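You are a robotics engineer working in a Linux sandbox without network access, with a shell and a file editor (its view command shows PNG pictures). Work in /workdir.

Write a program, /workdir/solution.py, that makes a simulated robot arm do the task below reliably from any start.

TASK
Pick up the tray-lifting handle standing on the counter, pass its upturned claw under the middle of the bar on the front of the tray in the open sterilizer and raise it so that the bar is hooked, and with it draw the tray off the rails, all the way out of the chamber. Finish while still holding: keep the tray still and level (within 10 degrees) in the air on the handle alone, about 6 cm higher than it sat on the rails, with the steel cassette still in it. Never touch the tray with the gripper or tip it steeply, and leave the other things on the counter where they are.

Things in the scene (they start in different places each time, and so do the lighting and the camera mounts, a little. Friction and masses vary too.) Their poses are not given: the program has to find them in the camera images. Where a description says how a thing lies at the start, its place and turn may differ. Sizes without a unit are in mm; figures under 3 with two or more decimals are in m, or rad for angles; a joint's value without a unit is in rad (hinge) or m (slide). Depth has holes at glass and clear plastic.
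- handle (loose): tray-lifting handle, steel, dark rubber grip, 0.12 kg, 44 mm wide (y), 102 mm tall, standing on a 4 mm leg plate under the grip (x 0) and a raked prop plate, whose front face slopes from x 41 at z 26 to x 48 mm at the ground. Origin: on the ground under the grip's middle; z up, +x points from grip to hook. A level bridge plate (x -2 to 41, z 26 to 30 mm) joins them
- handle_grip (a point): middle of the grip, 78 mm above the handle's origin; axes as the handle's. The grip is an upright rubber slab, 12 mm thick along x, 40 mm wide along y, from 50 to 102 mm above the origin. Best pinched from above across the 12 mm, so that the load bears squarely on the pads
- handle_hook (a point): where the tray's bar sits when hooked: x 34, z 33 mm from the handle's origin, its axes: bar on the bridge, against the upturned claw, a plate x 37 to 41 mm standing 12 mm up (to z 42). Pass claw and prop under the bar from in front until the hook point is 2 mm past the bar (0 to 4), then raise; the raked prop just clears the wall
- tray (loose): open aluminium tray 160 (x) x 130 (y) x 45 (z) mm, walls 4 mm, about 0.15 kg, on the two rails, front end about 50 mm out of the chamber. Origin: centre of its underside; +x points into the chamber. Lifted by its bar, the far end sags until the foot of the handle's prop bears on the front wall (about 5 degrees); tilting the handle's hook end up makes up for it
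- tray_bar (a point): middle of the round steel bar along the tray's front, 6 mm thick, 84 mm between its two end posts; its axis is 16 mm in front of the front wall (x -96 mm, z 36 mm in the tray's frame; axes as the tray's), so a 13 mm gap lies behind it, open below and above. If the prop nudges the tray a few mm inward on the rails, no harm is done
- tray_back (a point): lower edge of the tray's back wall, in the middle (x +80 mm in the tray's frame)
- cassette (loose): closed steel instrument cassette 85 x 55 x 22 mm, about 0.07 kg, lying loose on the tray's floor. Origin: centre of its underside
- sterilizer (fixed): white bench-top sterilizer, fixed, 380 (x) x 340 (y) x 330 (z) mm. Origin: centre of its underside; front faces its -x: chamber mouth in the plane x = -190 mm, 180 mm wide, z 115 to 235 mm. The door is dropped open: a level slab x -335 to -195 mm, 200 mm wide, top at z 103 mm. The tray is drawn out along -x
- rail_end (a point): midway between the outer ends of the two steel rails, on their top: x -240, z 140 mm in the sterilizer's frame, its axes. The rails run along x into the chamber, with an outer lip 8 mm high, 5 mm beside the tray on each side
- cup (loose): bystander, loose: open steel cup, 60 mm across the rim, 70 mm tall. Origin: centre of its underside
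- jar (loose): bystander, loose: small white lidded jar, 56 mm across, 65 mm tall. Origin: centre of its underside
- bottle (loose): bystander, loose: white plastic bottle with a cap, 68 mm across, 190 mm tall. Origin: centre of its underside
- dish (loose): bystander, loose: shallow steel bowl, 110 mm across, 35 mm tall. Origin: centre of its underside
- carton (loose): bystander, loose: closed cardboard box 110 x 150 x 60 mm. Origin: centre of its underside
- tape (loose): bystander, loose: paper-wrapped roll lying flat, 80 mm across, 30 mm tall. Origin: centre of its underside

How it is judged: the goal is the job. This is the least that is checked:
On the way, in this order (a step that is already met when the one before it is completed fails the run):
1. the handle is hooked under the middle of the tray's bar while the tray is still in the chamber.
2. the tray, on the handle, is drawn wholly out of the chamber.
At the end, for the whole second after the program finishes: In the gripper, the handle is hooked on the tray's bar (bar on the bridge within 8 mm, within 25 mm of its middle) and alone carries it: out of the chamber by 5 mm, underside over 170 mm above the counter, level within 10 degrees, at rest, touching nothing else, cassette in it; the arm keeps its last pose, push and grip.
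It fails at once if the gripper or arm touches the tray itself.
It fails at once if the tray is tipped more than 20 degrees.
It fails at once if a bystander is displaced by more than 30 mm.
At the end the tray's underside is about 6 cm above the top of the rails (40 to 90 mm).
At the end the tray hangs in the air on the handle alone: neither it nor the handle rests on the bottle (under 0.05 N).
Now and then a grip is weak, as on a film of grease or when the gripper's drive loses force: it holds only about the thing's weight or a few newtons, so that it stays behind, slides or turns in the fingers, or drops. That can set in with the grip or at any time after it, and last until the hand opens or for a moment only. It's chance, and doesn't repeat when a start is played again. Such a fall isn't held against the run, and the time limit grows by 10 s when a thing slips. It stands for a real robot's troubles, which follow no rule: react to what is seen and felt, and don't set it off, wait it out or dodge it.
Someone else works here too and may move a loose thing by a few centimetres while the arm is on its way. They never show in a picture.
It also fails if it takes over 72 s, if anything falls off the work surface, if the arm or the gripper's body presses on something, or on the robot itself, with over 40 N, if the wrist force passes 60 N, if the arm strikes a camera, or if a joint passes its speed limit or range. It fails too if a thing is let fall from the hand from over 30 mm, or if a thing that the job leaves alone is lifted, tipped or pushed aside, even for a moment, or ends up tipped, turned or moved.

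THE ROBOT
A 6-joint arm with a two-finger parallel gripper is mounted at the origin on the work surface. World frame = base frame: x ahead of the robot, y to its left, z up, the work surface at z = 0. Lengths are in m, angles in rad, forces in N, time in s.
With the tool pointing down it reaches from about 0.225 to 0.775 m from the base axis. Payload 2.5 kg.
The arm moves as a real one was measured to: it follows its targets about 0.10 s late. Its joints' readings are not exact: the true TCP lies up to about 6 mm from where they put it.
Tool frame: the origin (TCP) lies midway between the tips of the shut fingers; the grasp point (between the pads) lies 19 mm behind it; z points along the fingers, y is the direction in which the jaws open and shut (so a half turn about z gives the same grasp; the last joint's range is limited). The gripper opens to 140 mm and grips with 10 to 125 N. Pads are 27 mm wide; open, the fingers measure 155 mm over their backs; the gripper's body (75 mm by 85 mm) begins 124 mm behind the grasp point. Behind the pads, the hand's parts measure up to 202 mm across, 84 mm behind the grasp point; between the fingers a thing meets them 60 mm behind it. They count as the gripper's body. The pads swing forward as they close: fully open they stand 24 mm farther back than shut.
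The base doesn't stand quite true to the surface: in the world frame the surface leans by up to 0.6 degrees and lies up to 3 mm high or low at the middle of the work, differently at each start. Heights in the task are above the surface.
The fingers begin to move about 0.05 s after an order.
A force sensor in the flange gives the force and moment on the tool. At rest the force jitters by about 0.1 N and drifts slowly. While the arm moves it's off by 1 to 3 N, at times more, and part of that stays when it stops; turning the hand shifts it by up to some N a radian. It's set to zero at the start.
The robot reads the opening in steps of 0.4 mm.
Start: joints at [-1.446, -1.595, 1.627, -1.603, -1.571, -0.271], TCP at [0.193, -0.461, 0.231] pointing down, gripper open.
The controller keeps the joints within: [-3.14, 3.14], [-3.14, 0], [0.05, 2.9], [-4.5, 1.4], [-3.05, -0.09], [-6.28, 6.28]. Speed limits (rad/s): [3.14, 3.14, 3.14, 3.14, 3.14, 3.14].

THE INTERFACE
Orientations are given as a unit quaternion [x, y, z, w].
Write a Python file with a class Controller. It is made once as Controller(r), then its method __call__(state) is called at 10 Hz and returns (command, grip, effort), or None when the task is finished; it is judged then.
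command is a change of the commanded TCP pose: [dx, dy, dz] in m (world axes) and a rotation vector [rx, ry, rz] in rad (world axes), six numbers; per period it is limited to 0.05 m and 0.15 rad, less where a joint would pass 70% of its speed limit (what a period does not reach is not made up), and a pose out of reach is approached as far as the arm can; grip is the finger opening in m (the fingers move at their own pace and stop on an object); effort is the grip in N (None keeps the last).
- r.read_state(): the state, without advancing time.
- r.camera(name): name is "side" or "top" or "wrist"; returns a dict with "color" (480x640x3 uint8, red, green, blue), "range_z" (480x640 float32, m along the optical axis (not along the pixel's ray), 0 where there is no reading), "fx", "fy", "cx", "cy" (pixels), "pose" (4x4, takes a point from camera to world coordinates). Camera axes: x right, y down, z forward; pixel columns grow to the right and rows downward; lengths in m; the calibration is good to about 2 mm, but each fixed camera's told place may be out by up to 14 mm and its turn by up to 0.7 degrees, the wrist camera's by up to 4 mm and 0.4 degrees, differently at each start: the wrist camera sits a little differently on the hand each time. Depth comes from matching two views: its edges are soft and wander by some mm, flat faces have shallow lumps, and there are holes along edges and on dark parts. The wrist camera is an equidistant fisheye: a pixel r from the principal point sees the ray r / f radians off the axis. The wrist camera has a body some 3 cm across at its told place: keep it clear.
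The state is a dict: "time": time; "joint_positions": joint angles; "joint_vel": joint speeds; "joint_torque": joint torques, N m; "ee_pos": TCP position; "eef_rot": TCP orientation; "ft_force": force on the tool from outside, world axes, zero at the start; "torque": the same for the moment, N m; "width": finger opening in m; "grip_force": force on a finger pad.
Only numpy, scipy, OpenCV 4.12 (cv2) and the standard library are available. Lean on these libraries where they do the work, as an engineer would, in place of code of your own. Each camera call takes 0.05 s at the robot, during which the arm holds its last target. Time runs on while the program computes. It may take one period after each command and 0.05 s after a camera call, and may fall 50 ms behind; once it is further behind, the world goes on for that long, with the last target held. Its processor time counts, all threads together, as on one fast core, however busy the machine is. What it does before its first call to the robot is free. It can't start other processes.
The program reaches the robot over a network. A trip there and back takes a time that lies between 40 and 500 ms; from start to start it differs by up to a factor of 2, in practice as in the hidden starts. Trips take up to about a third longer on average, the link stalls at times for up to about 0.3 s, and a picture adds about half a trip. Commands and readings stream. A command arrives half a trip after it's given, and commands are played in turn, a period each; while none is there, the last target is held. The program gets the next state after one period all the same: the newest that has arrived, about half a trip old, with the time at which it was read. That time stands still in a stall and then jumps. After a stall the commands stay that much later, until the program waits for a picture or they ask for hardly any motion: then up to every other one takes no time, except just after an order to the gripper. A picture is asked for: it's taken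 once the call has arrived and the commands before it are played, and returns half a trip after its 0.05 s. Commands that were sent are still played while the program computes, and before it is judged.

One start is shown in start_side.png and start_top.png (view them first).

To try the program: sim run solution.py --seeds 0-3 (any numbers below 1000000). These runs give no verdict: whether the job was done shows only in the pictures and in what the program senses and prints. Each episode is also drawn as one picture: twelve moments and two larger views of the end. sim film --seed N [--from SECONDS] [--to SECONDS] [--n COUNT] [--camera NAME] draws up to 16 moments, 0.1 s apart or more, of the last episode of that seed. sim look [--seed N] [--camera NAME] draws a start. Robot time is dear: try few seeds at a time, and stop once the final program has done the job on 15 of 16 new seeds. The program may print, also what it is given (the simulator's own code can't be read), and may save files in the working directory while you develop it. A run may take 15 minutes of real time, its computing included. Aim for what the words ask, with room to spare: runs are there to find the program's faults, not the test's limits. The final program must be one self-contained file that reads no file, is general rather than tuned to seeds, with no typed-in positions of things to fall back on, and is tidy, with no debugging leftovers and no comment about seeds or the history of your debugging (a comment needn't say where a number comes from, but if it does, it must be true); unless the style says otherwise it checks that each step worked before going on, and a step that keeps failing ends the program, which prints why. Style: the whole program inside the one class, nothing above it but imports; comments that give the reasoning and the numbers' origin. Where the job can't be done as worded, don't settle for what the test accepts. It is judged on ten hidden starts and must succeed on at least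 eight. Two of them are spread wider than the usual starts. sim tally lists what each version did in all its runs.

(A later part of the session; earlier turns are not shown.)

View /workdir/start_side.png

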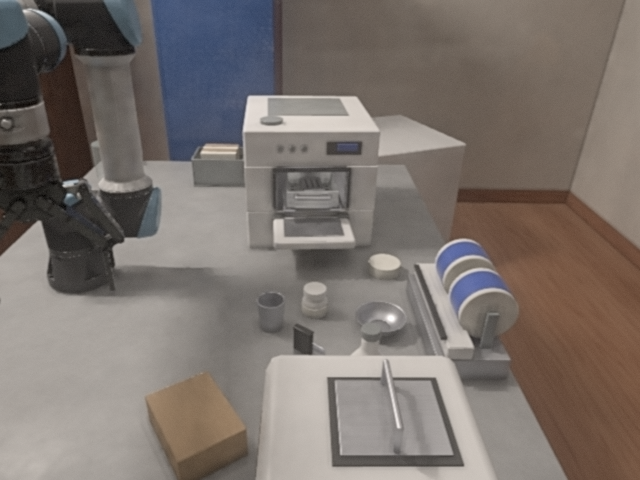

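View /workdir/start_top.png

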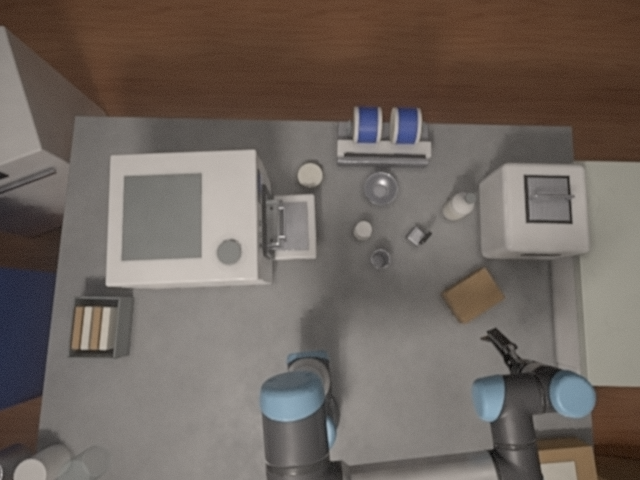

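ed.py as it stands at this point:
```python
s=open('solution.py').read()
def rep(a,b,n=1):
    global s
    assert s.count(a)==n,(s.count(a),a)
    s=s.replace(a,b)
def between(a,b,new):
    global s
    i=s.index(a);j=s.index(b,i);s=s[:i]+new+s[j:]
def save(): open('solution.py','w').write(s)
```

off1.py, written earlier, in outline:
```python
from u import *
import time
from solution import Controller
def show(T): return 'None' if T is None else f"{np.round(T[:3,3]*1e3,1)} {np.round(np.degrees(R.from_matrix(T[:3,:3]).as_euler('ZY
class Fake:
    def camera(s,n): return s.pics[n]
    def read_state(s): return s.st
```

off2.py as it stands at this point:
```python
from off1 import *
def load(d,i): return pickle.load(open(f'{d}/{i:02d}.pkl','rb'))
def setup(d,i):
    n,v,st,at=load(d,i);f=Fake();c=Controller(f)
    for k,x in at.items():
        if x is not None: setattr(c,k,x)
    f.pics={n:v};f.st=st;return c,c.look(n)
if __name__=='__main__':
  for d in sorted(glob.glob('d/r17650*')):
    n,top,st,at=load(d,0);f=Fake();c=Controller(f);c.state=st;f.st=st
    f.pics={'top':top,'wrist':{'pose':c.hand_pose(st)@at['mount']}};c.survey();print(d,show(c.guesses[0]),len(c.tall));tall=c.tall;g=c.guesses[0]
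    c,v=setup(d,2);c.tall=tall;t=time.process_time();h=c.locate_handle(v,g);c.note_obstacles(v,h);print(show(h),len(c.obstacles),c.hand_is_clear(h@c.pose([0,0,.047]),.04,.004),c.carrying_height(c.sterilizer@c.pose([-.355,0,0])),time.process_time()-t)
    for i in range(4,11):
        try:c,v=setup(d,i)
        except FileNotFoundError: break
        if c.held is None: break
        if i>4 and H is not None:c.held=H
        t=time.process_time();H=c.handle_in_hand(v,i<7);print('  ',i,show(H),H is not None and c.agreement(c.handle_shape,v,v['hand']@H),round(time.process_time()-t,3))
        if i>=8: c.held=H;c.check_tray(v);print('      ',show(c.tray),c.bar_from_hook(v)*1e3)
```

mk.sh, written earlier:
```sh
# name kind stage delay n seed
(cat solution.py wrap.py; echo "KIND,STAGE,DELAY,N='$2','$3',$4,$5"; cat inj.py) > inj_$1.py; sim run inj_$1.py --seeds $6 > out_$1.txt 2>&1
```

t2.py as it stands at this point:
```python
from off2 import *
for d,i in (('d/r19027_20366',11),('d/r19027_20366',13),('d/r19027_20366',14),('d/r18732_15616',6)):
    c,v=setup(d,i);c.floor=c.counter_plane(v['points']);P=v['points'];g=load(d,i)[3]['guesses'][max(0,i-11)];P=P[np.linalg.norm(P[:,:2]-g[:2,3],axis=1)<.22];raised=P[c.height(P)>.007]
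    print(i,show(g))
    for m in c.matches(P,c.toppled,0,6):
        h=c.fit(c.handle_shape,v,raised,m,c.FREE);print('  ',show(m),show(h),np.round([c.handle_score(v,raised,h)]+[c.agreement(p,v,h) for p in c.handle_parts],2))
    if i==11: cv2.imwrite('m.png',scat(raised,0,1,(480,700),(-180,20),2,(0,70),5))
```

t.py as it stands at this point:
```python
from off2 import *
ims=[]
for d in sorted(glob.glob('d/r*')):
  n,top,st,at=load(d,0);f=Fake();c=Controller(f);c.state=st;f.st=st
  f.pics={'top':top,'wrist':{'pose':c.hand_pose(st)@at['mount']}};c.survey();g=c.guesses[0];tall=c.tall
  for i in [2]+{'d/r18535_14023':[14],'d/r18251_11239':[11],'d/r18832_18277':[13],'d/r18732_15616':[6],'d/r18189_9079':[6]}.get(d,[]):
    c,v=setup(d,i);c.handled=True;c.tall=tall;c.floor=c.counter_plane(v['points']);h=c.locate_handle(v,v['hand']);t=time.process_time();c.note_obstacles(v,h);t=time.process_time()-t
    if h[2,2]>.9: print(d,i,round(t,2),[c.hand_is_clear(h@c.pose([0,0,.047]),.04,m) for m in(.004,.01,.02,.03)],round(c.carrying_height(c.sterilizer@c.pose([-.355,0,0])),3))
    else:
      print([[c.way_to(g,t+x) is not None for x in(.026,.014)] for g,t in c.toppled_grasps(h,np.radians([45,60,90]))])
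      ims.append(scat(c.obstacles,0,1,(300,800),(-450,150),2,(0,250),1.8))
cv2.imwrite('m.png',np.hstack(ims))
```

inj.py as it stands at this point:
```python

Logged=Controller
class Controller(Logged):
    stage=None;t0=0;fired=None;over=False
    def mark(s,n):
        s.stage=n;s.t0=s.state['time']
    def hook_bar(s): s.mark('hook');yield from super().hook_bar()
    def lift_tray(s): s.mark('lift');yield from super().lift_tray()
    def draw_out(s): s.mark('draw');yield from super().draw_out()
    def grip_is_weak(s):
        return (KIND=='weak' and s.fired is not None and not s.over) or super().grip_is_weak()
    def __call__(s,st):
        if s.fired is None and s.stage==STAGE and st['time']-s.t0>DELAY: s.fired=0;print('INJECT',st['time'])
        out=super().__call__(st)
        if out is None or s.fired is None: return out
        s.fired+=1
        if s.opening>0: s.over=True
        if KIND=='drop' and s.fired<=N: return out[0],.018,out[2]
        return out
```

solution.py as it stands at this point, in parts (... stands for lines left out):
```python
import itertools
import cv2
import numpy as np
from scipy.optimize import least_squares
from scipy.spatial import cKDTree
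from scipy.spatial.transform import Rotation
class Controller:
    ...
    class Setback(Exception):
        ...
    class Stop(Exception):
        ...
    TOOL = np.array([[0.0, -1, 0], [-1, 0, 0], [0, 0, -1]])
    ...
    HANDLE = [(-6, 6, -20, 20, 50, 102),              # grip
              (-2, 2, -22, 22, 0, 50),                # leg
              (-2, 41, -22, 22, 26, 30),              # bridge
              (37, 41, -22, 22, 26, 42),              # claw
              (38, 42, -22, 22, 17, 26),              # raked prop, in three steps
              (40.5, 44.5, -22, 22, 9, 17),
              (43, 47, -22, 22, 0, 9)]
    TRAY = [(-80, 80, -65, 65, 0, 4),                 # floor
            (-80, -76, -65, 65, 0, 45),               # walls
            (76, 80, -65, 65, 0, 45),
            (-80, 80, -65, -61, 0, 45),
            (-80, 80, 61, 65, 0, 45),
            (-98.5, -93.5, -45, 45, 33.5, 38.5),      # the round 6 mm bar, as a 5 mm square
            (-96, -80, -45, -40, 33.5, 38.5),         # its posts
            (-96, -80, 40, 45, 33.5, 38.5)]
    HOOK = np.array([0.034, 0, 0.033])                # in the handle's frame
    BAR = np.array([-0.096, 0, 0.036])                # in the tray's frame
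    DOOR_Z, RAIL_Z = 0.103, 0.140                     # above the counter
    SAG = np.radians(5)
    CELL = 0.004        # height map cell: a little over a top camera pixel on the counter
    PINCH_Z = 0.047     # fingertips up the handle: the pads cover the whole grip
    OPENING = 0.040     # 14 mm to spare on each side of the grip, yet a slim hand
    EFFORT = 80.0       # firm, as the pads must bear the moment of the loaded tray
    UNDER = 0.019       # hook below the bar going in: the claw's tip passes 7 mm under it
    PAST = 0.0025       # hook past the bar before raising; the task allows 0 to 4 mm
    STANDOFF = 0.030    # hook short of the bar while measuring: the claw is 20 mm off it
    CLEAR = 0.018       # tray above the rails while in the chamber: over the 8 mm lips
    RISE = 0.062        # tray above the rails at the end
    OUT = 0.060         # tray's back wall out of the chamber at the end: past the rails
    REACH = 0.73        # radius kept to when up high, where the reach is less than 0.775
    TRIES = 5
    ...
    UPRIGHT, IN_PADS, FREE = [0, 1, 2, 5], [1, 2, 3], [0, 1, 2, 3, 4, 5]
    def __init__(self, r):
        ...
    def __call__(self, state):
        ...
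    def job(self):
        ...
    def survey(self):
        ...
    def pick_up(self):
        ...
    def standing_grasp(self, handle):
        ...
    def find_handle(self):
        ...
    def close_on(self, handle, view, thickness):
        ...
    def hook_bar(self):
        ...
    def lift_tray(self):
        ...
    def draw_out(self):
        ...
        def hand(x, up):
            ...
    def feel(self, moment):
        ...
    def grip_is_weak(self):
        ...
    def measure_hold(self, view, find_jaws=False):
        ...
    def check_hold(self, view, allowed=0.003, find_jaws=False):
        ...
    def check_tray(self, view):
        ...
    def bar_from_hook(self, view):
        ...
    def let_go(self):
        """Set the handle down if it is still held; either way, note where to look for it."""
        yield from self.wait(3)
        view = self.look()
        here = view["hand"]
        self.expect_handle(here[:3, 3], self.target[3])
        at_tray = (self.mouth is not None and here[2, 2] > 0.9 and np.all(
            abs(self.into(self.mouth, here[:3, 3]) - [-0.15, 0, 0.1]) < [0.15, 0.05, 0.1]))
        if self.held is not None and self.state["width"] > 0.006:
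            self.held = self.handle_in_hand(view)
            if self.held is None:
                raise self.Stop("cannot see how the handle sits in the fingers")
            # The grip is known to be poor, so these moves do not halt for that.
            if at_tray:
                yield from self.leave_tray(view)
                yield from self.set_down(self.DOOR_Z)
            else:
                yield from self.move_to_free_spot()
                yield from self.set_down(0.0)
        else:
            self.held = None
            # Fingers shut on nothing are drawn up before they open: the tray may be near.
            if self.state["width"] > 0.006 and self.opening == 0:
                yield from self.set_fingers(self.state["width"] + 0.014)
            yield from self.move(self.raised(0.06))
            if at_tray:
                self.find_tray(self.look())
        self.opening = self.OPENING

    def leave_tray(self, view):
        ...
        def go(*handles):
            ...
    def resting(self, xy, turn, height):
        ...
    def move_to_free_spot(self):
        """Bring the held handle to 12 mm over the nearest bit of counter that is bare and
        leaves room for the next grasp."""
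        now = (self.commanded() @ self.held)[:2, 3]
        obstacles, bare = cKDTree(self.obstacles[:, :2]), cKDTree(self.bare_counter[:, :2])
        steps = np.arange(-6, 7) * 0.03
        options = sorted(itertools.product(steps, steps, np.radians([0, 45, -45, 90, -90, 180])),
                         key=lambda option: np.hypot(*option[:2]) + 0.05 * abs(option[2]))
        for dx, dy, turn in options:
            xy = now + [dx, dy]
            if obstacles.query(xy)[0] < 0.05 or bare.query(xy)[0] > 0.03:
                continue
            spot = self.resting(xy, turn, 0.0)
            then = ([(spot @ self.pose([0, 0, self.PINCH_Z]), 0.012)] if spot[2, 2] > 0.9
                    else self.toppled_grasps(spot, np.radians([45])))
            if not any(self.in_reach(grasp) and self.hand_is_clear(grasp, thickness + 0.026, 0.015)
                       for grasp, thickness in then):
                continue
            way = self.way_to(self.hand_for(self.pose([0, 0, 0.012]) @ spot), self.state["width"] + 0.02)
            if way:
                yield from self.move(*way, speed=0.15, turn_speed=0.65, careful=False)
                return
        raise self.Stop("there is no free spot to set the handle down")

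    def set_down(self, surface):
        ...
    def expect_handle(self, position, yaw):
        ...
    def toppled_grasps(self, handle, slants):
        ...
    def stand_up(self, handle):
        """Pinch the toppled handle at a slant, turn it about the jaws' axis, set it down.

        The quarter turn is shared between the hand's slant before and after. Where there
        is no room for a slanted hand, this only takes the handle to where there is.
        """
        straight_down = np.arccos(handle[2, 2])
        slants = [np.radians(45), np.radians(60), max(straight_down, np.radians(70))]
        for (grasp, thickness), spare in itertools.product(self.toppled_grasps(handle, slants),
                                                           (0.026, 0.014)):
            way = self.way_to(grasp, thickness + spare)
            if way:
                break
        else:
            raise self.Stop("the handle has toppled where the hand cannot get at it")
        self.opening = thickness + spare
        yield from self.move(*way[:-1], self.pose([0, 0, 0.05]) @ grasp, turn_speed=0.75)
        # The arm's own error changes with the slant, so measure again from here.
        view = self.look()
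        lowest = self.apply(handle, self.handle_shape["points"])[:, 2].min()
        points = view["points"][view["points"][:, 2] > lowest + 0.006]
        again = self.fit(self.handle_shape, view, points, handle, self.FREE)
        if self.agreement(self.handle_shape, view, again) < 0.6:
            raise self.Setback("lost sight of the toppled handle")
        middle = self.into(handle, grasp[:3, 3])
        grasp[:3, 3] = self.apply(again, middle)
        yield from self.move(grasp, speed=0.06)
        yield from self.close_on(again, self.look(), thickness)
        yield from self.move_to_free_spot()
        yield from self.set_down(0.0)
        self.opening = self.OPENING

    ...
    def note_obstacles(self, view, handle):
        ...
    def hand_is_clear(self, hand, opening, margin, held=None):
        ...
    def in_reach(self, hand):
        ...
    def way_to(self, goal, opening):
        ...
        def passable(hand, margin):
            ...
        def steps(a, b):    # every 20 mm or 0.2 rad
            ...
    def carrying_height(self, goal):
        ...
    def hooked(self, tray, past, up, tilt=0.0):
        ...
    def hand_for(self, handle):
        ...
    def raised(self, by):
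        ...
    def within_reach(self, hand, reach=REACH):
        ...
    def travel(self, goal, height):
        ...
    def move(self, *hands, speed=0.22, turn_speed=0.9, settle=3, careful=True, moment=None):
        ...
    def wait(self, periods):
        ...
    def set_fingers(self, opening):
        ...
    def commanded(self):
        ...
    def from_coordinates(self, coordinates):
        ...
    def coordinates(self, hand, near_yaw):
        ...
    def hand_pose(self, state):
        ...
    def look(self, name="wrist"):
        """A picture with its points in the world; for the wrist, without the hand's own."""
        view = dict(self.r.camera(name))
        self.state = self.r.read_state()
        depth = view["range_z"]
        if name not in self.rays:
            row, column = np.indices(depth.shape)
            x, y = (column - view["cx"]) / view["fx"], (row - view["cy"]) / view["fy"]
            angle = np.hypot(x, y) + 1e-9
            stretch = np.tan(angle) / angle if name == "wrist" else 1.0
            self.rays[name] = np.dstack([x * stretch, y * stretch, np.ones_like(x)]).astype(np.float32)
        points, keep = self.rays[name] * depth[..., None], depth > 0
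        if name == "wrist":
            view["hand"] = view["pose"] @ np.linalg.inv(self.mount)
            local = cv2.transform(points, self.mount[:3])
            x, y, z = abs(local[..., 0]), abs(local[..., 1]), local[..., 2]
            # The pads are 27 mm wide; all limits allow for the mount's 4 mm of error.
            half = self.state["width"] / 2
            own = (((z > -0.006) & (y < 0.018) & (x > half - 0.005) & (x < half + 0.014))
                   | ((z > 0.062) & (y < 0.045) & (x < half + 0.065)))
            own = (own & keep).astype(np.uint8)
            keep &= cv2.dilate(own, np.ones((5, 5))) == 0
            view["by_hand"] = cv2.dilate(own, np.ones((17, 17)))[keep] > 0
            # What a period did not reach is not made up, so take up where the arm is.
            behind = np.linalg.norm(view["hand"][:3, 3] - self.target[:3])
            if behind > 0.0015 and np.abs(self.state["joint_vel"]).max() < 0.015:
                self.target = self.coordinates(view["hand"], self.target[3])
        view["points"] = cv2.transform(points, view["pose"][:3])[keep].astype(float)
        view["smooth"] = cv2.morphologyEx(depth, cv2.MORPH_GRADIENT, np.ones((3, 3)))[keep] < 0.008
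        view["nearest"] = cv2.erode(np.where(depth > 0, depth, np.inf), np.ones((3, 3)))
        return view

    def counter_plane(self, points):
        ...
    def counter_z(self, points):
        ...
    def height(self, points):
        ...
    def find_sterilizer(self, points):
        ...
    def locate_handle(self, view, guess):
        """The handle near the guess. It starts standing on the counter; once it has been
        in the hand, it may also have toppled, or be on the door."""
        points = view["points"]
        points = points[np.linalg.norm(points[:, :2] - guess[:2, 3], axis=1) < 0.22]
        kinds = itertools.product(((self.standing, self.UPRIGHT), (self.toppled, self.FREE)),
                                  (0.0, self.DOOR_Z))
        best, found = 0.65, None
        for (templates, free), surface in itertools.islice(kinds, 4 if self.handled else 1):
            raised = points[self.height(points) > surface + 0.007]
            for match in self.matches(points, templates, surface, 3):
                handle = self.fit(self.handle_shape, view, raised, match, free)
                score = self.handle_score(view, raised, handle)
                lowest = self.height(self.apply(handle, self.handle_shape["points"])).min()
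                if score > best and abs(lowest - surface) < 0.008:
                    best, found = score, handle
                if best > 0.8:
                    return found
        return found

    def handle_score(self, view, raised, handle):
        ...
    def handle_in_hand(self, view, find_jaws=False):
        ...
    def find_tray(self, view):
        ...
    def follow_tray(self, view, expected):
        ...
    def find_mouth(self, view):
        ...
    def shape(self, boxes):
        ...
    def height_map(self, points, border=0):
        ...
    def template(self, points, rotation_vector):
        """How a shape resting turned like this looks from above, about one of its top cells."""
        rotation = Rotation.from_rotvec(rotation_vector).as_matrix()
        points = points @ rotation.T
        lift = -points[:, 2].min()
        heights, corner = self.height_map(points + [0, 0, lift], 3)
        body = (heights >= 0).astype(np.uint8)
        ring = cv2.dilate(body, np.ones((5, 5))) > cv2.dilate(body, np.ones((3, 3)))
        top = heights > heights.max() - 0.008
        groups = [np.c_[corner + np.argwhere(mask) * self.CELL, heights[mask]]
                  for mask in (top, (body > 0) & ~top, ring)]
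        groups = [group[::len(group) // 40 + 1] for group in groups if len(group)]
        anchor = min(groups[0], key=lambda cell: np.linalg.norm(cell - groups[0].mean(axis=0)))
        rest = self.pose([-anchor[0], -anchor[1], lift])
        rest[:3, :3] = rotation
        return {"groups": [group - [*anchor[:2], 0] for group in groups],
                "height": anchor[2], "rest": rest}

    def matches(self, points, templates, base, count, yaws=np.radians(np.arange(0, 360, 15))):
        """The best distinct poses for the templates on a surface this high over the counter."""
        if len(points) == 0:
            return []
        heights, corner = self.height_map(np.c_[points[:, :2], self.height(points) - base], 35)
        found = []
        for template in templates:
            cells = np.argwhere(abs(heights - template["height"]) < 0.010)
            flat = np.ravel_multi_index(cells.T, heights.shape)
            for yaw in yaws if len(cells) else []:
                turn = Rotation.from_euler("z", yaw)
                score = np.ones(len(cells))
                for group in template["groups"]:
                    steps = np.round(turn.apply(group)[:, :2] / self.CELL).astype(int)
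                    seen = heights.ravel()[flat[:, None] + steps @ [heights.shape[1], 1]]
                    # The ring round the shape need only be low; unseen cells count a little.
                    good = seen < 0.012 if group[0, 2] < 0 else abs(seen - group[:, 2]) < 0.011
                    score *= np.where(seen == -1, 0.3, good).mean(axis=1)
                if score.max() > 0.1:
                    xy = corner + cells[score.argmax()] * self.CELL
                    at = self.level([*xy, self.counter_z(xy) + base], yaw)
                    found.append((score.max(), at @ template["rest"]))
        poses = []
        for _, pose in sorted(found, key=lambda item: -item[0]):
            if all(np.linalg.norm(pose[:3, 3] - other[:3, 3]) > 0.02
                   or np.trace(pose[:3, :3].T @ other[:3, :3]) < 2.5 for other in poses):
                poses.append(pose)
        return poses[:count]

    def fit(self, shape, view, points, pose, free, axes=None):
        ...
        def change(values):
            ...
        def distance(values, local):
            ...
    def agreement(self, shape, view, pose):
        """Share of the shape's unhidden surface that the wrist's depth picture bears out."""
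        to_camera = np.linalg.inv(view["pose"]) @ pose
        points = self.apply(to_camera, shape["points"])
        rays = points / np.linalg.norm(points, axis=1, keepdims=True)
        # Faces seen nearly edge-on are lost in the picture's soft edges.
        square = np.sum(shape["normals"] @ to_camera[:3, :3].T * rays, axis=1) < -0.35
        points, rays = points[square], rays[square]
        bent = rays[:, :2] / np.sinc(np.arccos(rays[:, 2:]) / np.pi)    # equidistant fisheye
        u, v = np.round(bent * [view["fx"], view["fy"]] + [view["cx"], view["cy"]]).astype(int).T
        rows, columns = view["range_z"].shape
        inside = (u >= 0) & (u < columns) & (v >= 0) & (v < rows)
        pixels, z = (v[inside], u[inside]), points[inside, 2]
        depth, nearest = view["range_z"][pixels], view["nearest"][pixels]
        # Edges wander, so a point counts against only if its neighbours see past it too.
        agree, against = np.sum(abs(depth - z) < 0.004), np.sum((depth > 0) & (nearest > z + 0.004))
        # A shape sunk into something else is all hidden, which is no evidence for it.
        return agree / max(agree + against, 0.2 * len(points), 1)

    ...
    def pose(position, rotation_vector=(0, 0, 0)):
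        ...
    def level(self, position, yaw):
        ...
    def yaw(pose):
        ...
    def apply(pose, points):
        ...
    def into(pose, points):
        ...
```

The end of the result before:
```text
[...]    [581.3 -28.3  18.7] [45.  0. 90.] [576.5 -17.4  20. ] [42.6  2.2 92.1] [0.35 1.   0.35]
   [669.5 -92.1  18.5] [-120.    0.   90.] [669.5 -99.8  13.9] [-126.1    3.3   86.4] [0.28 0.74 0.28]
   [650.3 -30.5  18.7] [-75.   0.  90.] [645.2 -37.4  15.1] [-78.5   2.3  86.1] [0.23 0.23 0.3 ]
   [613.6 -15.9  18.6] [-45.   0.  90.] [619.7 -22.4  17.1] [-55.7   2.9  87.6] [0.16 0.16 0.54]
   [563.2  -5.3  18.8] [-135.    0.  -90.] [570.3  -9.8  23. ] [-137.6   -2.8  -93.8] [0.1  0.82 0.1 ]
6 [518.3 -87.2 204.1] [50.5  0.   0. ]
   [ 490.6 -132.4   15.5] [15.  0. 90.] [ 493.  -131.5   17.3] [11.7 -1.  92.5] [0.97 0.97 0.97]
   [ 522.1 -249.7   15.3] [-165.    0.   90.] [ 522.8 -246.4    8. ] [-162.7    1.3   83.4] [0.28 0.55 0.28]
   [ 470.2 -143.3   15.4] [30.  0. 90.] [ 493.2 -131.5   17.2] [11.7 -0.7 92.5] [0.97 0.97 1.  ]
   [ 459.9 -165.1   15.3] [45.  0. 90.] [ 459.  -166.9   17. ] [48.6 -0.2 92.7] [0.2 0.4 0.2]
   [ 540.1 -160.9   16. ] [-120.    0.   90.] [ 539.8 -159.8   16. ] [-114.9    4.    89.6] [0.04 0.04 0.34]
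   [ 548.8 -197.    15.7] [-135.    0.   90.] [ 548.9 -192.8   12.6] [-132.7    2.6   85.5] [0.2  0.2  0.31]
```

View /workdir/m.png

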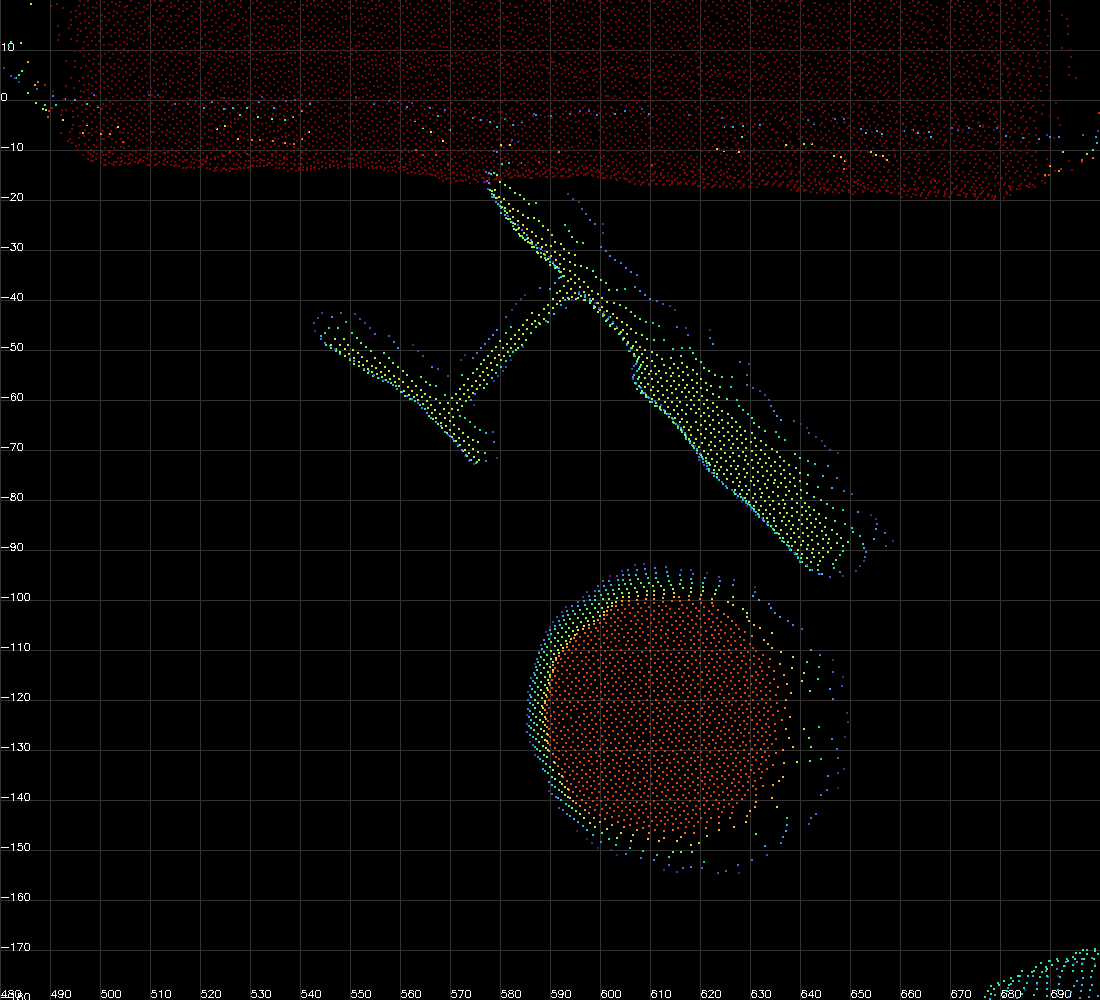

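```bash
cd /workdir; python3 - <<'E'
from ed import *
rep("nearest > z + 0.004))","nearest > z + 0.008))")
rep("# Edges wander, so a point counts against only if its neighbours see past it too.","# Edges are soft and wander, so a point counts against only if the picture sees\n        # well past it at the neighbouring pixels too.")
save()
E
sed 's/^                poses.append(pose)/                poses.append(pose);self.sc=getattr(self,"sc",[])+[_]/' solution.py > sol_dbg.py
cat > t2.py <<'E'
import off1,sol_dbg;off1.Controller=sol_dbg.Controller
from off2 import *
for d,i in (('d/r19027_20366',11),('d/r19027_20366',13),('d/r19027_20366',14),('d/r18732_15616',6),('d/r18189_9079',6),('d/r18474_12799',6),('d/r18732_15617',11),('d/r18832_18277',12),('d/r18535_14023',13)):
  c,v=setup(d,i);c.floor=c.counter_plane(v['points']);P=v['points'];P=P[np.linalg.norm(P[:,:2]-v['hand'][:2,3],axis=1)<.27]
  print(d,i)
  for b in (0,.103):
    c.sc=[];raised=P[c.height(P)>.007+b]
    for m,s in zip(c.matches(P,c.toppled,b,4),c.sc):
        h=c.fit(c.handle_shape,v,raised,m,c.FREE);sc=c.handle_score(v,raised,h)
        if sc>.45:print('  ',b,round(s,2),show(h),round(sc,2),round(1e3*(c.height(c.apply(h,c.handle_shape['points'])).min()-b),1))
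E
python3 t2.py
```

```text
d/r19027_20366 11
   0 0.38 [577.3 -15.5  19.7] [42.8  0.3 92.9] 0.48 -0.5
   0 0.31 [575.6 -13.   20.1] [-137.5   -0.5  -93.2] 0.87 -0.7
d/r19027_20366 13
   0 0.45 [ 365.8 -415.5   49.3] [-164.1   87.2  169. ] 0.96 11.7
   0 0.44 [ 354.  -422.    49.4] [-175.3   86.8  157.6] 0.88 11.8
   0 0.44 [ 472.  -452.5   49.8] [ -40.2   86.6 -157.1] 0.95 12.0
d/r19027_20366 14
   0.103 0.3 [834.8 -67.8 129.2] [ 4.8 17.4 90.4] 0.47 -5.8
d/r18732_15616 6
   0 0.82 [ 492.9 -131.7   17.1] [11.9 -0.5 92.4] 1.0 -0.4
   0 0.39 [ 493.2 -131.5   17.3] [11.6 -0.6 92.5] 1.0 -0.4
d/r18189_9079 6
   0 0.73 [567.8 -54.4   2.3] [ -81.6  -89.4 -153.9] 0.95 -0.4
   0 0.41 [567.8 -53.3   2.6] [ -64.5  -89.3 -170.8] 0.97 -0.2
   0.103 0.23 [838.9 -66.1 125.9] [ 4.5 16.6 93.6] 0.61 -3.5
d/r18474_12799 6
   0 0.69 [552.5 -39.2   2.1] [ 34.2 -89.3  65.3] 1.0 -0.3
   0 0.41 [552.3 -38.3   2.2] [ 41.  -89.6  58.5] 1.0 -0.3
   0.103 0.28 [837.2 -66.3 122.5] [ 5.4 14.2 91.9] 0.58 -4.9
d/r18732_15617 11
   0 0.88 [547.8 -80.7   1.9] [ -92.1  -89.4 -118.2] 1.0 -0.3
d/r18832_18277 12
   0.103 0.29 [624.1 145.  119. ] [-83.3  -3.1  88.5] 0.46 -1.8
d/r18535_14023 13
```

```bash
cd /workdir; python3 - <<'E'
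from ed import *
rep('''        found = []
        for template in templates:''','''        # A plate's edge is one cell wide, so the top may be missed by a cell.
        widened = cv2.dilate(heights, np.ones((3, 3)))
        found = []
        for template in templates:''')
rep('''                for group in template["groups"]:
''','''                for group, layer in zip(template["groups"], (widened, heights, heights)):
''')
rep("seen = heights.ravel()[flat","seen = layer.ravel()[flat")
rep("np.arange(0, 360, 15)","np.arange(0, 360, 12)")
between("        points = view[\"points\"]\n        points = points[np.linalg.norm(points[:, :2] - guess","                handle = self.fit(self.handle_shape, view, raised",'''        near = view["points"][np.linalg.norm(view["points"][:, :2] - guess[:2, 3], axis=1) < 0.24]
        at_door = np.all(abs(self.into(self.sterilizer, near)[:, :2] - [-0.29, 0]) < [0.12, 0.15], axis=1)
        kinds = itertools.product(((self.standing, self.UPRIGHT, 3), (self.toppled, self.FREE, 5)),
                                  ((0.0, near), (self.DOOR_Z, near[at_door])))
        best, found = 0.72, None
        for (templates, free, count), (surface, points) in list(kinds)[:4 if self.handled else 1]:
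            raised = points[self.height(points) > surface + 0.007]
            for match in self.matches(points, templates, surface, count):
''')
rep("abs(lowest - surface) < 0.008","abs(lowest - surface) < 0.006")
rep("if best > 0.8:","if best > 0.85:")
rep('''            else:
                yield from self.move_to_free_spot()
                yield from self.set_down(0.0)
''','''            else:
                if self.height((here @ self.held)[:3, 3]) > 0.016:
                    yield from self.move_to_free_spot()
                yield from self.set_down(0.0)
''')
save()
E
sed 's/^                poses.append(pose)/                poses.append(pose);self.sc=getattr(self,"sc",[])+[_]/' solution.py > sol_dbg.py; python3 t2.py
cat > t.py <<'E'
from off2 import *
for d in sorted(glob.glob('d/r*')):
  n,top,st,at=load(d,0);f=Fake();c=Controller(f);c.state=st;f.st=st
  f.pics={'top':top,'wrist':{'pose':c.hand_pose(st)@at['mount']}};c.survey();g=c.guesses[0];print(d,show(g))
  for i in [1]+{'d/r18474_12799':[6,7,10,11,14],'d/r18189_9079':[6],'d/r18535_14023':[13,14],'d/r18251_11239':[10,11],'d/r19027_20366':[11,13,14]}.get(d,[]):
    c,v=setup(d,i);c.handled=i>1;c.floor=c.counter_plane(v['points']);t=time.process_time();h=c.locate_handle(v,g if i<3 else v['hand']@c.pose([0,-.04,0]));print('   ',i,show(h),h is not None and round(c.handle_score(v,v["points"][c.height(v["points"])>.007+.103*(h[2,3]>.08)],h),2),round(time.process_time()-t,2))
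E
OMP_NUM_THREADS=1 python3 t.py
```

```text
d/r19027_20366 11
d/r19027_20366 13
   0 0.48 [ 351.6 -423.1   49.5] [-172.3   86.7  160.4] 0.82 11.9
   0 0.46 [ 471.7 -452.6   49.8] [ -38.2   86.5 -154.9] 0.95 11.9
d/r19027_20366 14
   0.103 0.36 [834.1 -68.2 128.6] [ 5.3 17.3 90.7] 0.48 -6.3
   0.103 0.29 [834.5 -67.6 127.3] [ 4.7 17.3 89.3] 0.46 -7.5
d/r18732_15616 6
   0 1.0 [ 493.  -131.5   17.3] [11.7 -1.  92.5] 1.0 -0.3
   0 0.53 [ 493.9 -131.3   17.2] [11.1  0.1 92.5] 1.0 -0.4
d/r18189_9079 6
   0 0.75 [567.8 -54.4   2.3] [ -81.6  -89.4 -153.9] 0.95 -0.4
   0 0.54 [565.  -55.4   2.6] [ -60.1  -89.2 -173.7] 0.9 -0.4
   0.103 0.36 [839.  -66.1 125.3] [ 4.1 16.6 93.3] 0.61 -3.9
d/r18474_12799 6
   0 0.7 [552.5 -37.9   2.4] [ 17.2 -89.2  82.1] 1.0 -0.1
   0 0.6 [552.6 -38.3   2.2] [ 76.4 -89.8  22.9] 1.0 -0.4
   0.103 0.38 [837.3 -66.3 122.7] [ 5.3 14.4 92. ] 0.58 -4.8
   0.103 0.37 [ 840.3 -166.5  130.6] [175.3 -13.9 100. ] 0.46 -1.8
d/r18732_15617 11
   0 0.79 [545.8 -80.8   2.2] [ -64.9  -89.4 -143.9] 0.98 -0.2
   0 0.52 [548.  -80.6   1.8] [-105.8  -89.2 -104.6] 1.0 -0.5
d/r18832_18277 12
   0 0.38 [695.   79.4   3.8] [40.4  3.5 90.3] 0.5 -14.8
   0 0.36 [776.8   3.3  -0.1] [-165.2   -1.1   87.5] 0.48 -14.4
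   0 0.34 [790.5  14.6  -0.8] [-140.    -1.4   86.7] 0.47 -14.9
d/r18535_14023 13
d/r17650_3885 [721.5  30.4   3.6] [-108.    0.    0.]
    1 [714.1  32.4   1.9] [-116.9    0.     0. ] 1.0 0.15
d/r17650_3889 [ 474.4 -292.     8.6] [12.  0.  0.]
    1 [ 455.  -294.    -7.7] [21.2  0.   0. ] 1.0 0.12
d/r17650_3890 [526.5   0.5  -7. ] [168.   0.   0.]
    1 [526.4 -22.8  -2.8] [162.2   0.    0. ] 0.99 0.12
d/r17650_3895 [ 401.5 -187.5    5.2] [-12.   0.   0.]
    1 [ 387.6 -143.9   -5.7] [-14.3   0.    0. ] 0.98 0.09
d/r18189_9079 [ 455.6 -285.6   -5.3] [144.   0.   0.]
    1 [ 466.5 -285.8   -2.7] [138.5   0.    0. ] 0.98 0.1
    6 [567.1 -54.    2.5] [ -70.5  -89.3 -164. ] 0.95 0.41
d/r18214_10051 [ 550.8 -100.4   -8.4] [48.  0.  0.]
    1 [ 548.3 -100.1   -8.6] [50.7  0.   0. ] 1.0 0.13
d/r18251_11239 [645.6  -8.8   7.1] [-12.   0.   0.]
    1 [641.4  -1.4  -0.3] [-12.6   0.    0. ] 1.0 0.09
    10 [520.7 157.3 101.2] [66.5  0.   0. ] 0.9 0.47
    11 [521.1 157.1 101.4] [66.5  0.   0. ] 0.94 0.41
d/r18474_12799 [ 455.6 -285.6   -5.3] [144.   0.   0.]
    1 [ 466.4 -285.6   -2.6] [138.1   0.    0. ] 0.99 0.11
    6 [552.3 -38.2   2.3] [ 22.2 -89.3  77.3] 1.0 0.43
    7 None False 1.2
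    10 [554.7 -42.7   2.1] [ 30.6 -89.7  69.8] 0.98 0.53
    11 [554.4 -41.1   2.2] [  1.4 -89.6  98.1] 1.0 0.56
    14 [554.7 -41.1   2.4] [ 46.3 -89.9  53.8] 1.0 0.23
d/r18535_14023 [ 550.8 -100.4   -8.4] [48.  0.  0.]
    1 [ 548.3 -100.1   -8.6] [50.7  0.   0. ] 1.0 0.1
    13 [479.9  48.5  93.4] [81.8  0.   0. ] 0.99 0.32
    14 [480.2  48.6  93.5] [82.3  0.   0. ] 0.99 0.37
d/r18732_15616 [ 401.5 -187.5    5.2] [-12.   0.   0.]
    1 [ 389.5 -144.2   -6.2] [-13.   0.   0.] 0.99 0.12
d/r18732_15617 [ 455.6 -285.6   -5.3] [144.   0.   0.]
    1 [ 466.2 -284.7   -2.5] [138.2   0.    0. ] 1.0 0.11
d/r18832_18277 [526.5   0.5  -7. ] [168.   0.   0.]
    1 [525.4 -22.5  -3. ] [162.2   0.    0. ] 0.97 0.14
d/r19027_20366 [ 401.5 -187.5    5.2] [-12.   0.   0.]
    1 [ 389.1 -144.2   -6.2] [-13.1   0.    0. ] 0.99 0.12
    11 None False 1.48
    13 None False 0.94
    14 None False 0.84
d/r19074_21559 [513.8   9.   -3.9] [96.  0.  0.]
    1 [526.2  10.4  -8.5] [102.2   0.    0. ] 0.98 0.15
d/r19074_21560 [ 653.3 -131.3   -5.5] [-120.    0.    0.]
    1 [ 656.1 -135.5   -5.2] [-125.7    0.     0. ] 1.0 0.17
d/r19074_21561 [ 561.2 -202.4    6.8] [-132.    0.    0.]
    1 [ 535.5 -231.7   -1.3] [-135.2    0.     0. ] 1.0 0.14
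d/r19074_21562 [442.6 -88.5  -1.1] [24.  0.  0.]
    1 [439.5 -90.    0.3] [20.4  0.   0. ] 0.99 0.15
d/r19104_23406 [578.5 -86.1   3.5] [72.  0.  0.]
    1 [575.6 -94.7  -2.1] [76.5  0.   0. ] 1.0 0.19
d/r19104_23409 [ 585.2 -130.1   -2.9] [-144.    0.    0.]
    1 [ 578.6 -139.2   -4.8] [-140.2    0.     0. ] 0.97 0.14
```

```bash
cd /workdir; python3 - <<'E'
from ed import *
rep("ring = cv2.dilate(body, np.ones((5, 5))) > cv2.dilate(body, np.ones((3, 3)))","ring = cv2.dilate(body, np.ones((7, 7))) > cv2.dilate(body, np.ones((5, 5)))   # past its smear")
rep("self.height_map(points + [0, 0, lift], 3)","self.height_map(points + [0, 0, lift], 4)")
save()
E
sed 's/^                poses.append(pose)/                poses.append(pose);self.sc=getattr(self,"sc",[])+[_]/' solution.py > sol_dbg.py; sed -i 's/if sc>.45:print/if b==0:print/; s/<.27/<.3/' t2.py; python3 t2.py | head -30
```

```text
d/r19027_20366 11
   0 0.85 [576.5 -14.   18.8] [-137.4   -0.1  -92.3] 0.94 -0.6
   0 0.62 [628.5 -25.   16.6] [-67.7   4.4  88.4] 0.12 -4.2
   0 0.62 [647.8 -97.5  11.6] [ 43.4   3.2 -84.5] 0.4 -8.1
   0 0.58 [655.2 -42.7  16.9] [-84.2   6.7  89.1] 0.22 -5.3
d/r19027_20366 13
   0 0.66 [576.8 -12.4  19.6] [-138.5    0.1  -91.6] 0.99 -0.6
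   0 0.62 [577.  -12.5  19.7] [-138.6    0.2  -91.8] 1.0 -0.6
   0 0.57 [540.1 -43.7  18. ] [-89.7   7.2 -88.1] 0.15 -5.3
   0 0.5 [ 428.5 -363.2   50.3] [ 99.6  85.9 162.7] 0.96 11.4
d/r19027_20366 14
   0 0.7 [576.4 -17.2  19.2] [-137.4   -1.7  -91.5] 1.0 -0.8
   0 0.62 [ 656.5 -159.9    5.6] [-109.    -0.9  -88. ] 0.22 -11.8
   0 0.61 [ 739.3 -294.2    3.6] [ 59.   -7.5 -87. ] 0.22 -12.3
   0 0.6 [641.9 -94.7  13.9] [ 43.7   6.4 -85.6] 0.44 -9.6
d/r18732_15616 6
   0 1.0 [ 492.9 -131.7   17.1] [11.9 -0.5 92.4] 1.0 -0.4
   0 0.75 [ 473.4 -204.    10.7] [-45.8   1.3 -84.9] 0.17 -5.0
   0 0.71 [ 519.  -232.6    9.6] [-162.7    1.6   83.9] 0.4 -6.0
   0 0.67 [ 518.5 -231.7    9.3] [ 17.   -2.9 -83.1] 0.3 -5.3
d/r18189_9079 6
   0 0.83 [567.7 -54.4   2.3] [ -83.   -89.4 -152.5] 0.95 -0.4
   0 0.62 [567.4 -53.7   2.5] [-43.7 -89.4 168.4] 0.95 -0.2
   0 0.56 [ 673.9 -290.4  -12.9] [ -6.4 -35.1 -67.6] 0.5 -23.1
   0 0.5 [ 647.9 -200.8  -11.9] [-87.2 -10.7 -56.2] 0.01 -23.7
d/r18474_12799 6
   0 0.78 [552.6 -39.3   2.1] [ 35.2 -89.3  64.2] 1.0 -0.2
   0 0.57 [ 636.8 -235.2    1.4] [-53.8  -7.2 -71.5] 0.01 -13.6
   0 0.56 [ 673.9 -290.2  -12.9] [ -6.3 -34.3 -69.2] 0.51 -23.5
   0 0.52 [ 782.4 -250.1   -8.7] [101.  -36.2 -71.1] 0.2 -18.0
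```

```bash
cd /workdir; OMP_NUM_THREADS=1 python3 t.py | grep -c None;  OMP_NUM_THREADS=1 python3 t.py | grep -B3 None; sed -i 's/out\[0\],.018,/out[0],(.018 if N>2 else .0135),/' inj.py
sh mk.sh a drop hook 1.3 4 11-12; sh mk.sh b drop draw 0.7 2 14;  cat out_a.txt out_b.txt | grep -v "^    #.*pick_up\|^    #.*hook_bar" | cut -c1-130
```

```text
1
d/r18474_12799 [ 453.2 -288.2   -5.3] [132.   0.   0.]
    1 [ 465.6 -285.    -2.6] [138.6   0.    0. ] 0.97 0.07
    6 [552.3 -38.2   2.3] [ 22.2 -89.3  77.3] 1.0 0.33
    7 None False 0.96
seed 11: ran (54.09 s, 2.21 s of it while the program computed)
  peaks (forces smoothed over 0.04 s; joint_speed as a share of its limit): {'wrist_N': 7.86, 'joint_speed': 0.69}
  printed:
    /workdir/d/r19311_28289
    #0 0.3 survey w139.9 g0 F[ 0.05 -0.05  0.07] M[ 0.   -0.    0.01]
    #1 3.6 find_handle w40.1 g0 F[ 2.27  0.63 -0.08] M[-0.    0.03 -0.01]
         handle [525.2  11.7  -8.8] [101.   0.   0.] 1.0
         handle [527.2   9.8  -8.3] [102.9   0.    0. ] 1.0
         held [ -1.4   0.2 -47. ] [-0.   0.   0.4] 1.0
    INJECT 9.3
    Setback at 9.7 s: the grip has lost its force
    #5 10.2 let_go w0.0 g0 F[1.67 0.28 0.44] M[-0.02  0.03 -0.  ]
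    #6 11.9 find_handle w40.1 g0 F[2.53 0.28 0.07] M[-0.    0.03 -0.  ]
         handle [340.5 139.9  14.7] [169.6   0.8 -91.7] 1.0
    #7 15.3 stand_up w38.2 g0 F[-1.37  0.6   0.79] M[-0.    0.05 -0.02]
    #8 16.9 stand_up w38.2 g0 F[-1.36  0.36  0.61] M[-0.01  0.04 -0.01]
    #9 18.7 set_down w9.4 g78 F[-1.15  0.73 -1.06] M[-0.03  0.04 -0.02]
         held [-0.4 75.4 17.9] [-180.    0.  -92.] 1.0
    #10 22.9 find_handle w40.1 g0 F[-1.4   0.1   0.43] M[-0.02  0.01 -0.01]
         handle [342.4  87.7  15. ] [169.5   2.6 -92.3] 0.95
    #11 25.5 stand_up w38.2 g0 F[-2.07 -2.96 -2.74] M[-1.37  0.34 -0.04]
    #12 27.0 stand_up w38.2 g0 F[-1.89 -2.6  -2.47] M[-1.39  0.34 -0.04]
    #13 31.8 set_down w9.4 g78 F[ 2.9   3.31 -0.59] M[-0.25 -1.58 -0.01]
         held [ -0.8  49.5 -39. ] [180.    0.  -45.6] 1.0
    #14 38.8 find_handle w40.1 g0 F[2.36 0.73 0.35] M[-0.01  0.02  0.01]
         handle [369.3  56.4  -9.1] [84.8  0.   0. ] 0.99
         handle [370.   54.5  -8.8] [85.1  0.   0. ] 1.0
         held [ -1.8   0.3 -46.8] [0.  0.  0.5] 1.0
         held [ -1.4   0.2 -46.9] [0.  0.  0.4] 1.0
         held [ -1.5   0.1 -46.9] [0.  0.  0.4] 1.0
         held [ -1.5   0.2 -46.8] [0.  0.  0.4] 1.0
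         tray [451.  303.5 129.9] [73.6  0.4  0.3] 1.0 bar [-2.55 -0.94 19.76]
    #21 49.4 lift_tray w10.6 g78 F[ 1.75  0.51 -3.65] M[-0.55  0.22  0.  ]
         held [ -1.5   0.  -47. ] [0.  0.  0.3] 1.0
         tray [450.8 303.1 147.4] [73.5  0.4  0.4] 1.0 bar [-0.25 -0.06 -0.08]
    #22 52.6 draw_out w10.6 g78 F[ 2.11  0.35 -3.75] M[-0.56  0.22  0.01]
         held [ -1.5  -0.2 -46.9] [0.  0.  0.1] 1.0
         tray [404.5 144.2 191.5] [74.4  0.1  0.3] 1.0 bar [-0.31 -0.16  0.05]
    Done: tray 61 mm out of the chamber, 62 mm above the rails, 0.4 degrees off level
seed 12: ran (50.81 s, 2.08 s of it while the program computed)
  peaks (forces smoothed over 0.04 s; joint_speed as a share of its limit): {'wrist_N': 8.76, 'joint_speed': 0.56}
  printed:
    /workdir/d/r19311_28290
    #0 0.3 survey w139.9 g0 F[ 0.08  0.16 -0.02] M[-0.01  0.01 -0.01]
    #1 3.4 find_handle w40.1 g0 F[-0.25 -0.51 -0.06] M[ 0.02  0.01 -0.02]
         handle [439.6 -90.4   0.3] [20.1  0.   0. ] 1.0
         handle [438.8 -92.1   0.4] [20.9  0.   0. ] 1.0
         held [  0.6   0.  -47.1] [0.  0.  0.3] 1.0
    INJECT 9.125
    Setback at 9.5 s: the grip has lost its force
    #5 10.0 let_go w0.0 g0 F[ 0.12 -1.27  0.11] M[ 0.07  0.04 -0.04]
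    #6 11.8 find_handle w40.1 g0 F[ 1.   -1.23  0.39] M[ 0.07  0.04 -0.05]
         handle [461.7  31.1  23.7] [118.3   1.4 -92.2] 1.0
    #7 14.3 stand_up w38.2 g0 F[ 1.71 -1.03  0.74] M[ 0.12  0.12 -0.07]
    #8 16.0 stand_up w38.2 g0 F[ 1.54 -0.9   0.71] M[ 0.1   0.12 -0.05]
    #9 18.4 set_down w9.1 g78 F[ 2.56  0.1  -0.94] M[-0.02  0.18 -0.07]
         held [ -0.4 -76.2  18. ] [  0.   0. -92.] 1.0
    #10 22.3 find_handle w40.1 g0 F[ 2.88 -0.58  0.08] M[ 0.03  0.14 -0.05]
         handle [459.9   2.   24. ] [164.6  -0.5 -92.1] 0.99
    #11 24.8 stand_up w38.2 g0 F[3.04 0.28 0.8 ] M[-1.39  0.52  0.02]
    #12 26.4 stand_up w38.2 g0 F[3.03 0.17 0.83] M[-1.4   0.54  0.03]
    #13 31.1 set_down w9.1 g78 F[-0.05 -0.74 -0.32] M[-0.48 -1.59 -0.02]
         held [ -0.8 -48.4 -40.2] [  0.    0.  -45.1] 0.99
    #14 35.5 find_handle w40.1 g0 F[ 0.99 -1.38 -0.03] M[ 0.07  0.05 -0.07]
         handle [461.3   3.6  -0. ] [75.1  0.   0. ] 1.0
         handle [461.4   2.1   0.1] [74.3  0.   0. ] 1.0
         held [  0.6  -0.  -47.2] [0.  0.  0.2] 1.0
         held [  0.8   0.1 -47.2] [0.  0.  0.3] 1.0
         held [  0.9   0.1 -47.2] [0.  0.  0.4] 1.0
         held [  0.9   0.3 -47.2] [0.  0.  0.5] 1.0
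         tray [540.6 232.3 139.9] [77.  -0.2  0.1] 1.0 bar [-2.45 -0.58 18.81]
    #21 46.1 lift_tray w10.2 g78 F[ 0.64 -1.05 -3.87] M[-0.53  0.21 -0.05]
         held [  0.9   0.  -47.2] [0.  0.  0.3] 1.0
         tray [540.2 231.4 157.2] [77.   0.   0.1] 1.0 bar [-0.65  0.24 -0.02]
    #22 49.4 draw_out w10.2 g78 F[ 0.79 -0.96 -3.6 ] M[-0.53  0.18 -0.05]
         held [  0.9   0.3 -47.3] [0.  0.  0.5] 1.0
         tray [503.2  65.1 202. ] [77.9 -0.1  0.4] 1.0 bar [-0.95 -0.14 -0.01]
    Done: tray 61 mm out of the chamber, 62 mm above the rails, 0.4 degrees off level
seed 11 drawn, picture: /workdir/pics/film_25_11.png
seed 12 drawn, picture: /workdir/pics/film_25_12.png
2 run
seed 14: ran (25.29 s, 1.32 s of it while the program computed)
  peaks (forces smoothed over 0.04 s; joint_speed as a share of its limit): {'wrist_N': 3.7, 'joint_speed': 0.39}
  printed:
    /workdir/d/r19391_31332
    #0 0.3 survey w139.9 g0 F[0.05 0.2  0.04] M[ 0.   -0.01  0.  ]
    #1 3.5 find_handle w40.1 g0 F[ 0.31 -0.19 -0.13] M[-0.    0.02 -0.02]
         handle [576.1 -94.7  -2.3] [78.5  0.   0. ] 1.0
         handle [574.9 -96.3  -2.2] [76.6  0.   0. ] 1.0
         held [ -0.4   0.2 -47.1] [-0.   0.   0.4] 1.0
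         held [ -0.6   0.2 -47.1] [-0.   0.   0.5] 1.0
         held [ -0.5   0.3 -47.1] [-0.   0.   0.5] 1.0
         held [ -0.5   0.2 -47.1] [-0.   0.   0.5] 1.0
         tray [519.9 149.4 137.7] [94.9 -0.4  0.1] 1.0 bar [-2.66 -0.44 18.31]
    #8 14.2 lift_tray w10.6 g78 F[ 0.83  0.63 -3.45] M[-0.53  0.01 -0.02]
         held [ -0.5   0.4 -47. ] [-0.   0.   0.6] 1.0
         tray [520.3 149.  155.2] [94.6 -0.3  0. ] 1.0 bar [-0.34 -0.23 -0.05]
    INJECT 15.0167
    Halted at 15.4 s: the handle has left the fingers
    #9 15.9 draw_out w0.0 g0 F[ 0.37  0.74 -0.17] M[-0.19  0.04 -0.03]
         held None None
    Setback at 15.9 s: the handle is not to be seen in the fingers
    #10 16.5 let_go w0.0 g0 F[ 0.56  0.5  -0.1 ] M[-0.18  0.03 -0.02]
    #11 17.5 let_go w0.0 g0 F[ 0.61  0.38 -0.56] M[-0.19  0.01 -0.01]
    #12 18.5 find_handle w40.1 g0 F[ 1.01  0.17 -0.06] M[ 0.    0.02 -0.02]
         handle [ 501.9 -271.7   52.8] [ -91.6   60.4 -179.5] 0.98
    #13 22.0 stand_up w69.9 g0 F[0.78 0.93 0.36] M[-0.01  0.04 -0.  ]
    #14 23.6 stand_up w69.9 g0 F[0.81 0.73 0.3 ] M[-0.01  0.04 -0.02]
    Stopped: there is no free spot to set the handle down
seed 14 drawn, picture: /workdir/pics/film_26_14.png
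1 run
```

```bash
cd /workdir; python3 - <<'E'
from ed import *
rep("else self.toppled_grasps(spot, np.radians([45])))","else self.toppled_grasps(spot, np.radians([45, 60])))")
rep('''            behind = np.linalg.norm(view["hand"][:3, 3] - self.target[:3])
            if behind > 0.0015 and np.abs(self.state["joint_vel"]).max() < 0.015:
''','''            behind = np.abs(view["hand"] - self.commanded())
            if ((behind[:3, 3].max() > 0.0015 or behind[:3, :3].max() > 0.01)
                    and np.abs(self.state["joint_vel"]).max() < 0.015):
''')
save()
E
cat > t2.py <<'E'
from off2 import *
for d in sorted(glob.glob('d/r19*')):
    L=log(d);s=max(L,key=lambda s:abs(s['joint_vel']).max());print(d,round(s['time'],1),s['joint_vel'].round(1),s['ee_pos'].round(2),np.array([x['joint_positions'] for x in L]).min(0).round(1),np.array([x['joint_positions'] for x in L]).max(0).round(1))
d='d/r19391_31332'
n,top,st,at=load(d,0);f=Fake();c=Controller(f);c.state=st;f.st=st
f.pics={'top':top,'wrist':{'pose':c.hand_pose(st)@at['mount']}};c.survey();tall=c.tall
c,v=setup(d,12);c.handled=True;c.tall=tall;c.floor=c.counter_plane(v['points']);h=c.locate_handle(v,v['hand']@c.pose([-.1,0,0]));c.note_obstacles(v,h)
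H=load(d,14)[1]['hand'];c.held=np.linalg.inv(H)@h;c.target=c.coordinates(H,1.5);c.state['width']=.042;print(show(H),show(c.held))
t=time.process_time();list(c.move_to_free_spot());print(time.process_time()-t,show(c.commanded()),show(c.commanded()@c.held))
h2=c.pose([0,0,-.012])@c.commanded()@c.held;c.held=None;c.target=np.r_[c.target[:2],.26,c.target[3],0,0]
for g,t in c.toppled_grasps(h2,np.radians([45,60])):
    w=c.way_to(g,t+.026);print(show(g),w is not None)
    if w: G=g
c.held=np.linalg.inv(G)@h2;c.target=c.coordinates(G,c.target[3]);t=time.process_time();list(c.move_to_free_spot());print(time.process_time()-t,show(c.commanded()),show(c.commanded()@c.held))
E
OMP_NUM_THREADS=1 python3 t2.py
```

```text
d/r19027_20366 1.6 [ 0.7 -0.1 -0.   0.1  0.   1.2] [ 0.33 -0.27  0.25] [-1.4 -1.9  1.3 -2.1 -1.6 -0.3] [-0.3 -1.4  2.2 -1.5 -1.6  1.2]
d/r19074_21559 9.4 [ 0.3 -0.5  0.4  0.  -0.   1.1] [0.45 0.07 0.2 ] [-1.4 -2.   1.6 -2.1 -1.6 -0.5] [ 0.1 -1.4  2.  -1.5 -1.5  0.4]
d/r19074_21560 2.1 [ 0.6  0.3 -0.3  0.1  0.   1.9] [ 0.42 -0.32  0.24] [-1.4 -1.6  0.9 -2.  -1.6 -0.4] [-0.2 -1.1  1.6 -1.4 -1.5  3.4]
d/r19074_21561 11.8 [ 0.2 -0.1  0.1  0.  -0.   1.5] [ 0.52 -0.09  0.21] [-1.4 -1.6  1.2 -2.1 -1.6 -3. ] [-0.1 -1.3  1.8 -1.5 -1.5 -0.1]
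d/r19074_21562 9.4 [ 0.4  0.2 -0.2 -0.  -0.  -0.7] [ 0.48 -0.01  0.21] [-1.4 -1.9  1.6 -2.1 -1.6 -0.3] [-0.1 -1.5  2.1 -1.5 -1.5  0.7]
d/r19104_23406 1.9 [ 0.7  0.1 -0.1  0.  -0.   0.2] [ 0.37 -0.27  0.25] [-1.4 -1.7  1.4 -2.1 -1.6 -0.6] [-0.2 -1.3  1.8 -1.5 -1.5 -0.1]
d/r19104_23409 11.5 [ 0.1 -0.2  0.2 -0.   0.   1.4] [ 0.52 -0.08  0.2 ] [-1.4 -1.8  1.2 -2.1 -1.6 -2.7] [-0.2 -1.3  1.9 -1.5 -1.5  0.1]
d/r19311_28289 29.5 [ 1.3  0.3 -0.2 -0.8 -0.9  2.2] [0.34 0.04 0.11] [-1.4 -2.2  1.  -2.2 -2.  -0.5] [ 0.1 -1.   2.5 -0.7 -1.   3.1]
d/r19311_28290 28.7 [ 0.9  0.1 -0.2 -0.3 -0.9  1.7] [ 0.45 -0.04  0.12] [-1.4 -1.9  0.6 -2.2 -1.7 -2.4] [-0.1 -0.8  2.3 -0.6 -1.   0.7]
d/r19391_31332 20.2 [-0.2  0.1  0.1 -0.3 -0.  -1.2] [ 0.5  -0.17  0.18] [-1.4 -1.7  1.4 -2.2 -1.6 -2.2] [-0.2 -1.3  1.9 -1.5 -1.5 -0.1]
[ 503.2 -257.7    4.2] [178.    0.3  -0. ] [ 0.6 14.1 48.5] [  90.    60.4 -180. ]
1.2200943 [ 365.9 -243.    16.6] [88.   0.3 -0. ] [ 351.9 -241.7   65.1] [ 178.4   60.4 -179.5]
[ 352.5 -241.9   15.1] [88.   0.3 59.6] False
[ 352.5 -241.9   15.1] [-92.   -0.3 -59.6] True
1.2573491460000001 [ 316.1 -189.6   28.9] [-47.5   0.   60. ] [ 291.9 -211.7    9.6] [42.5  0.   0. ]
```

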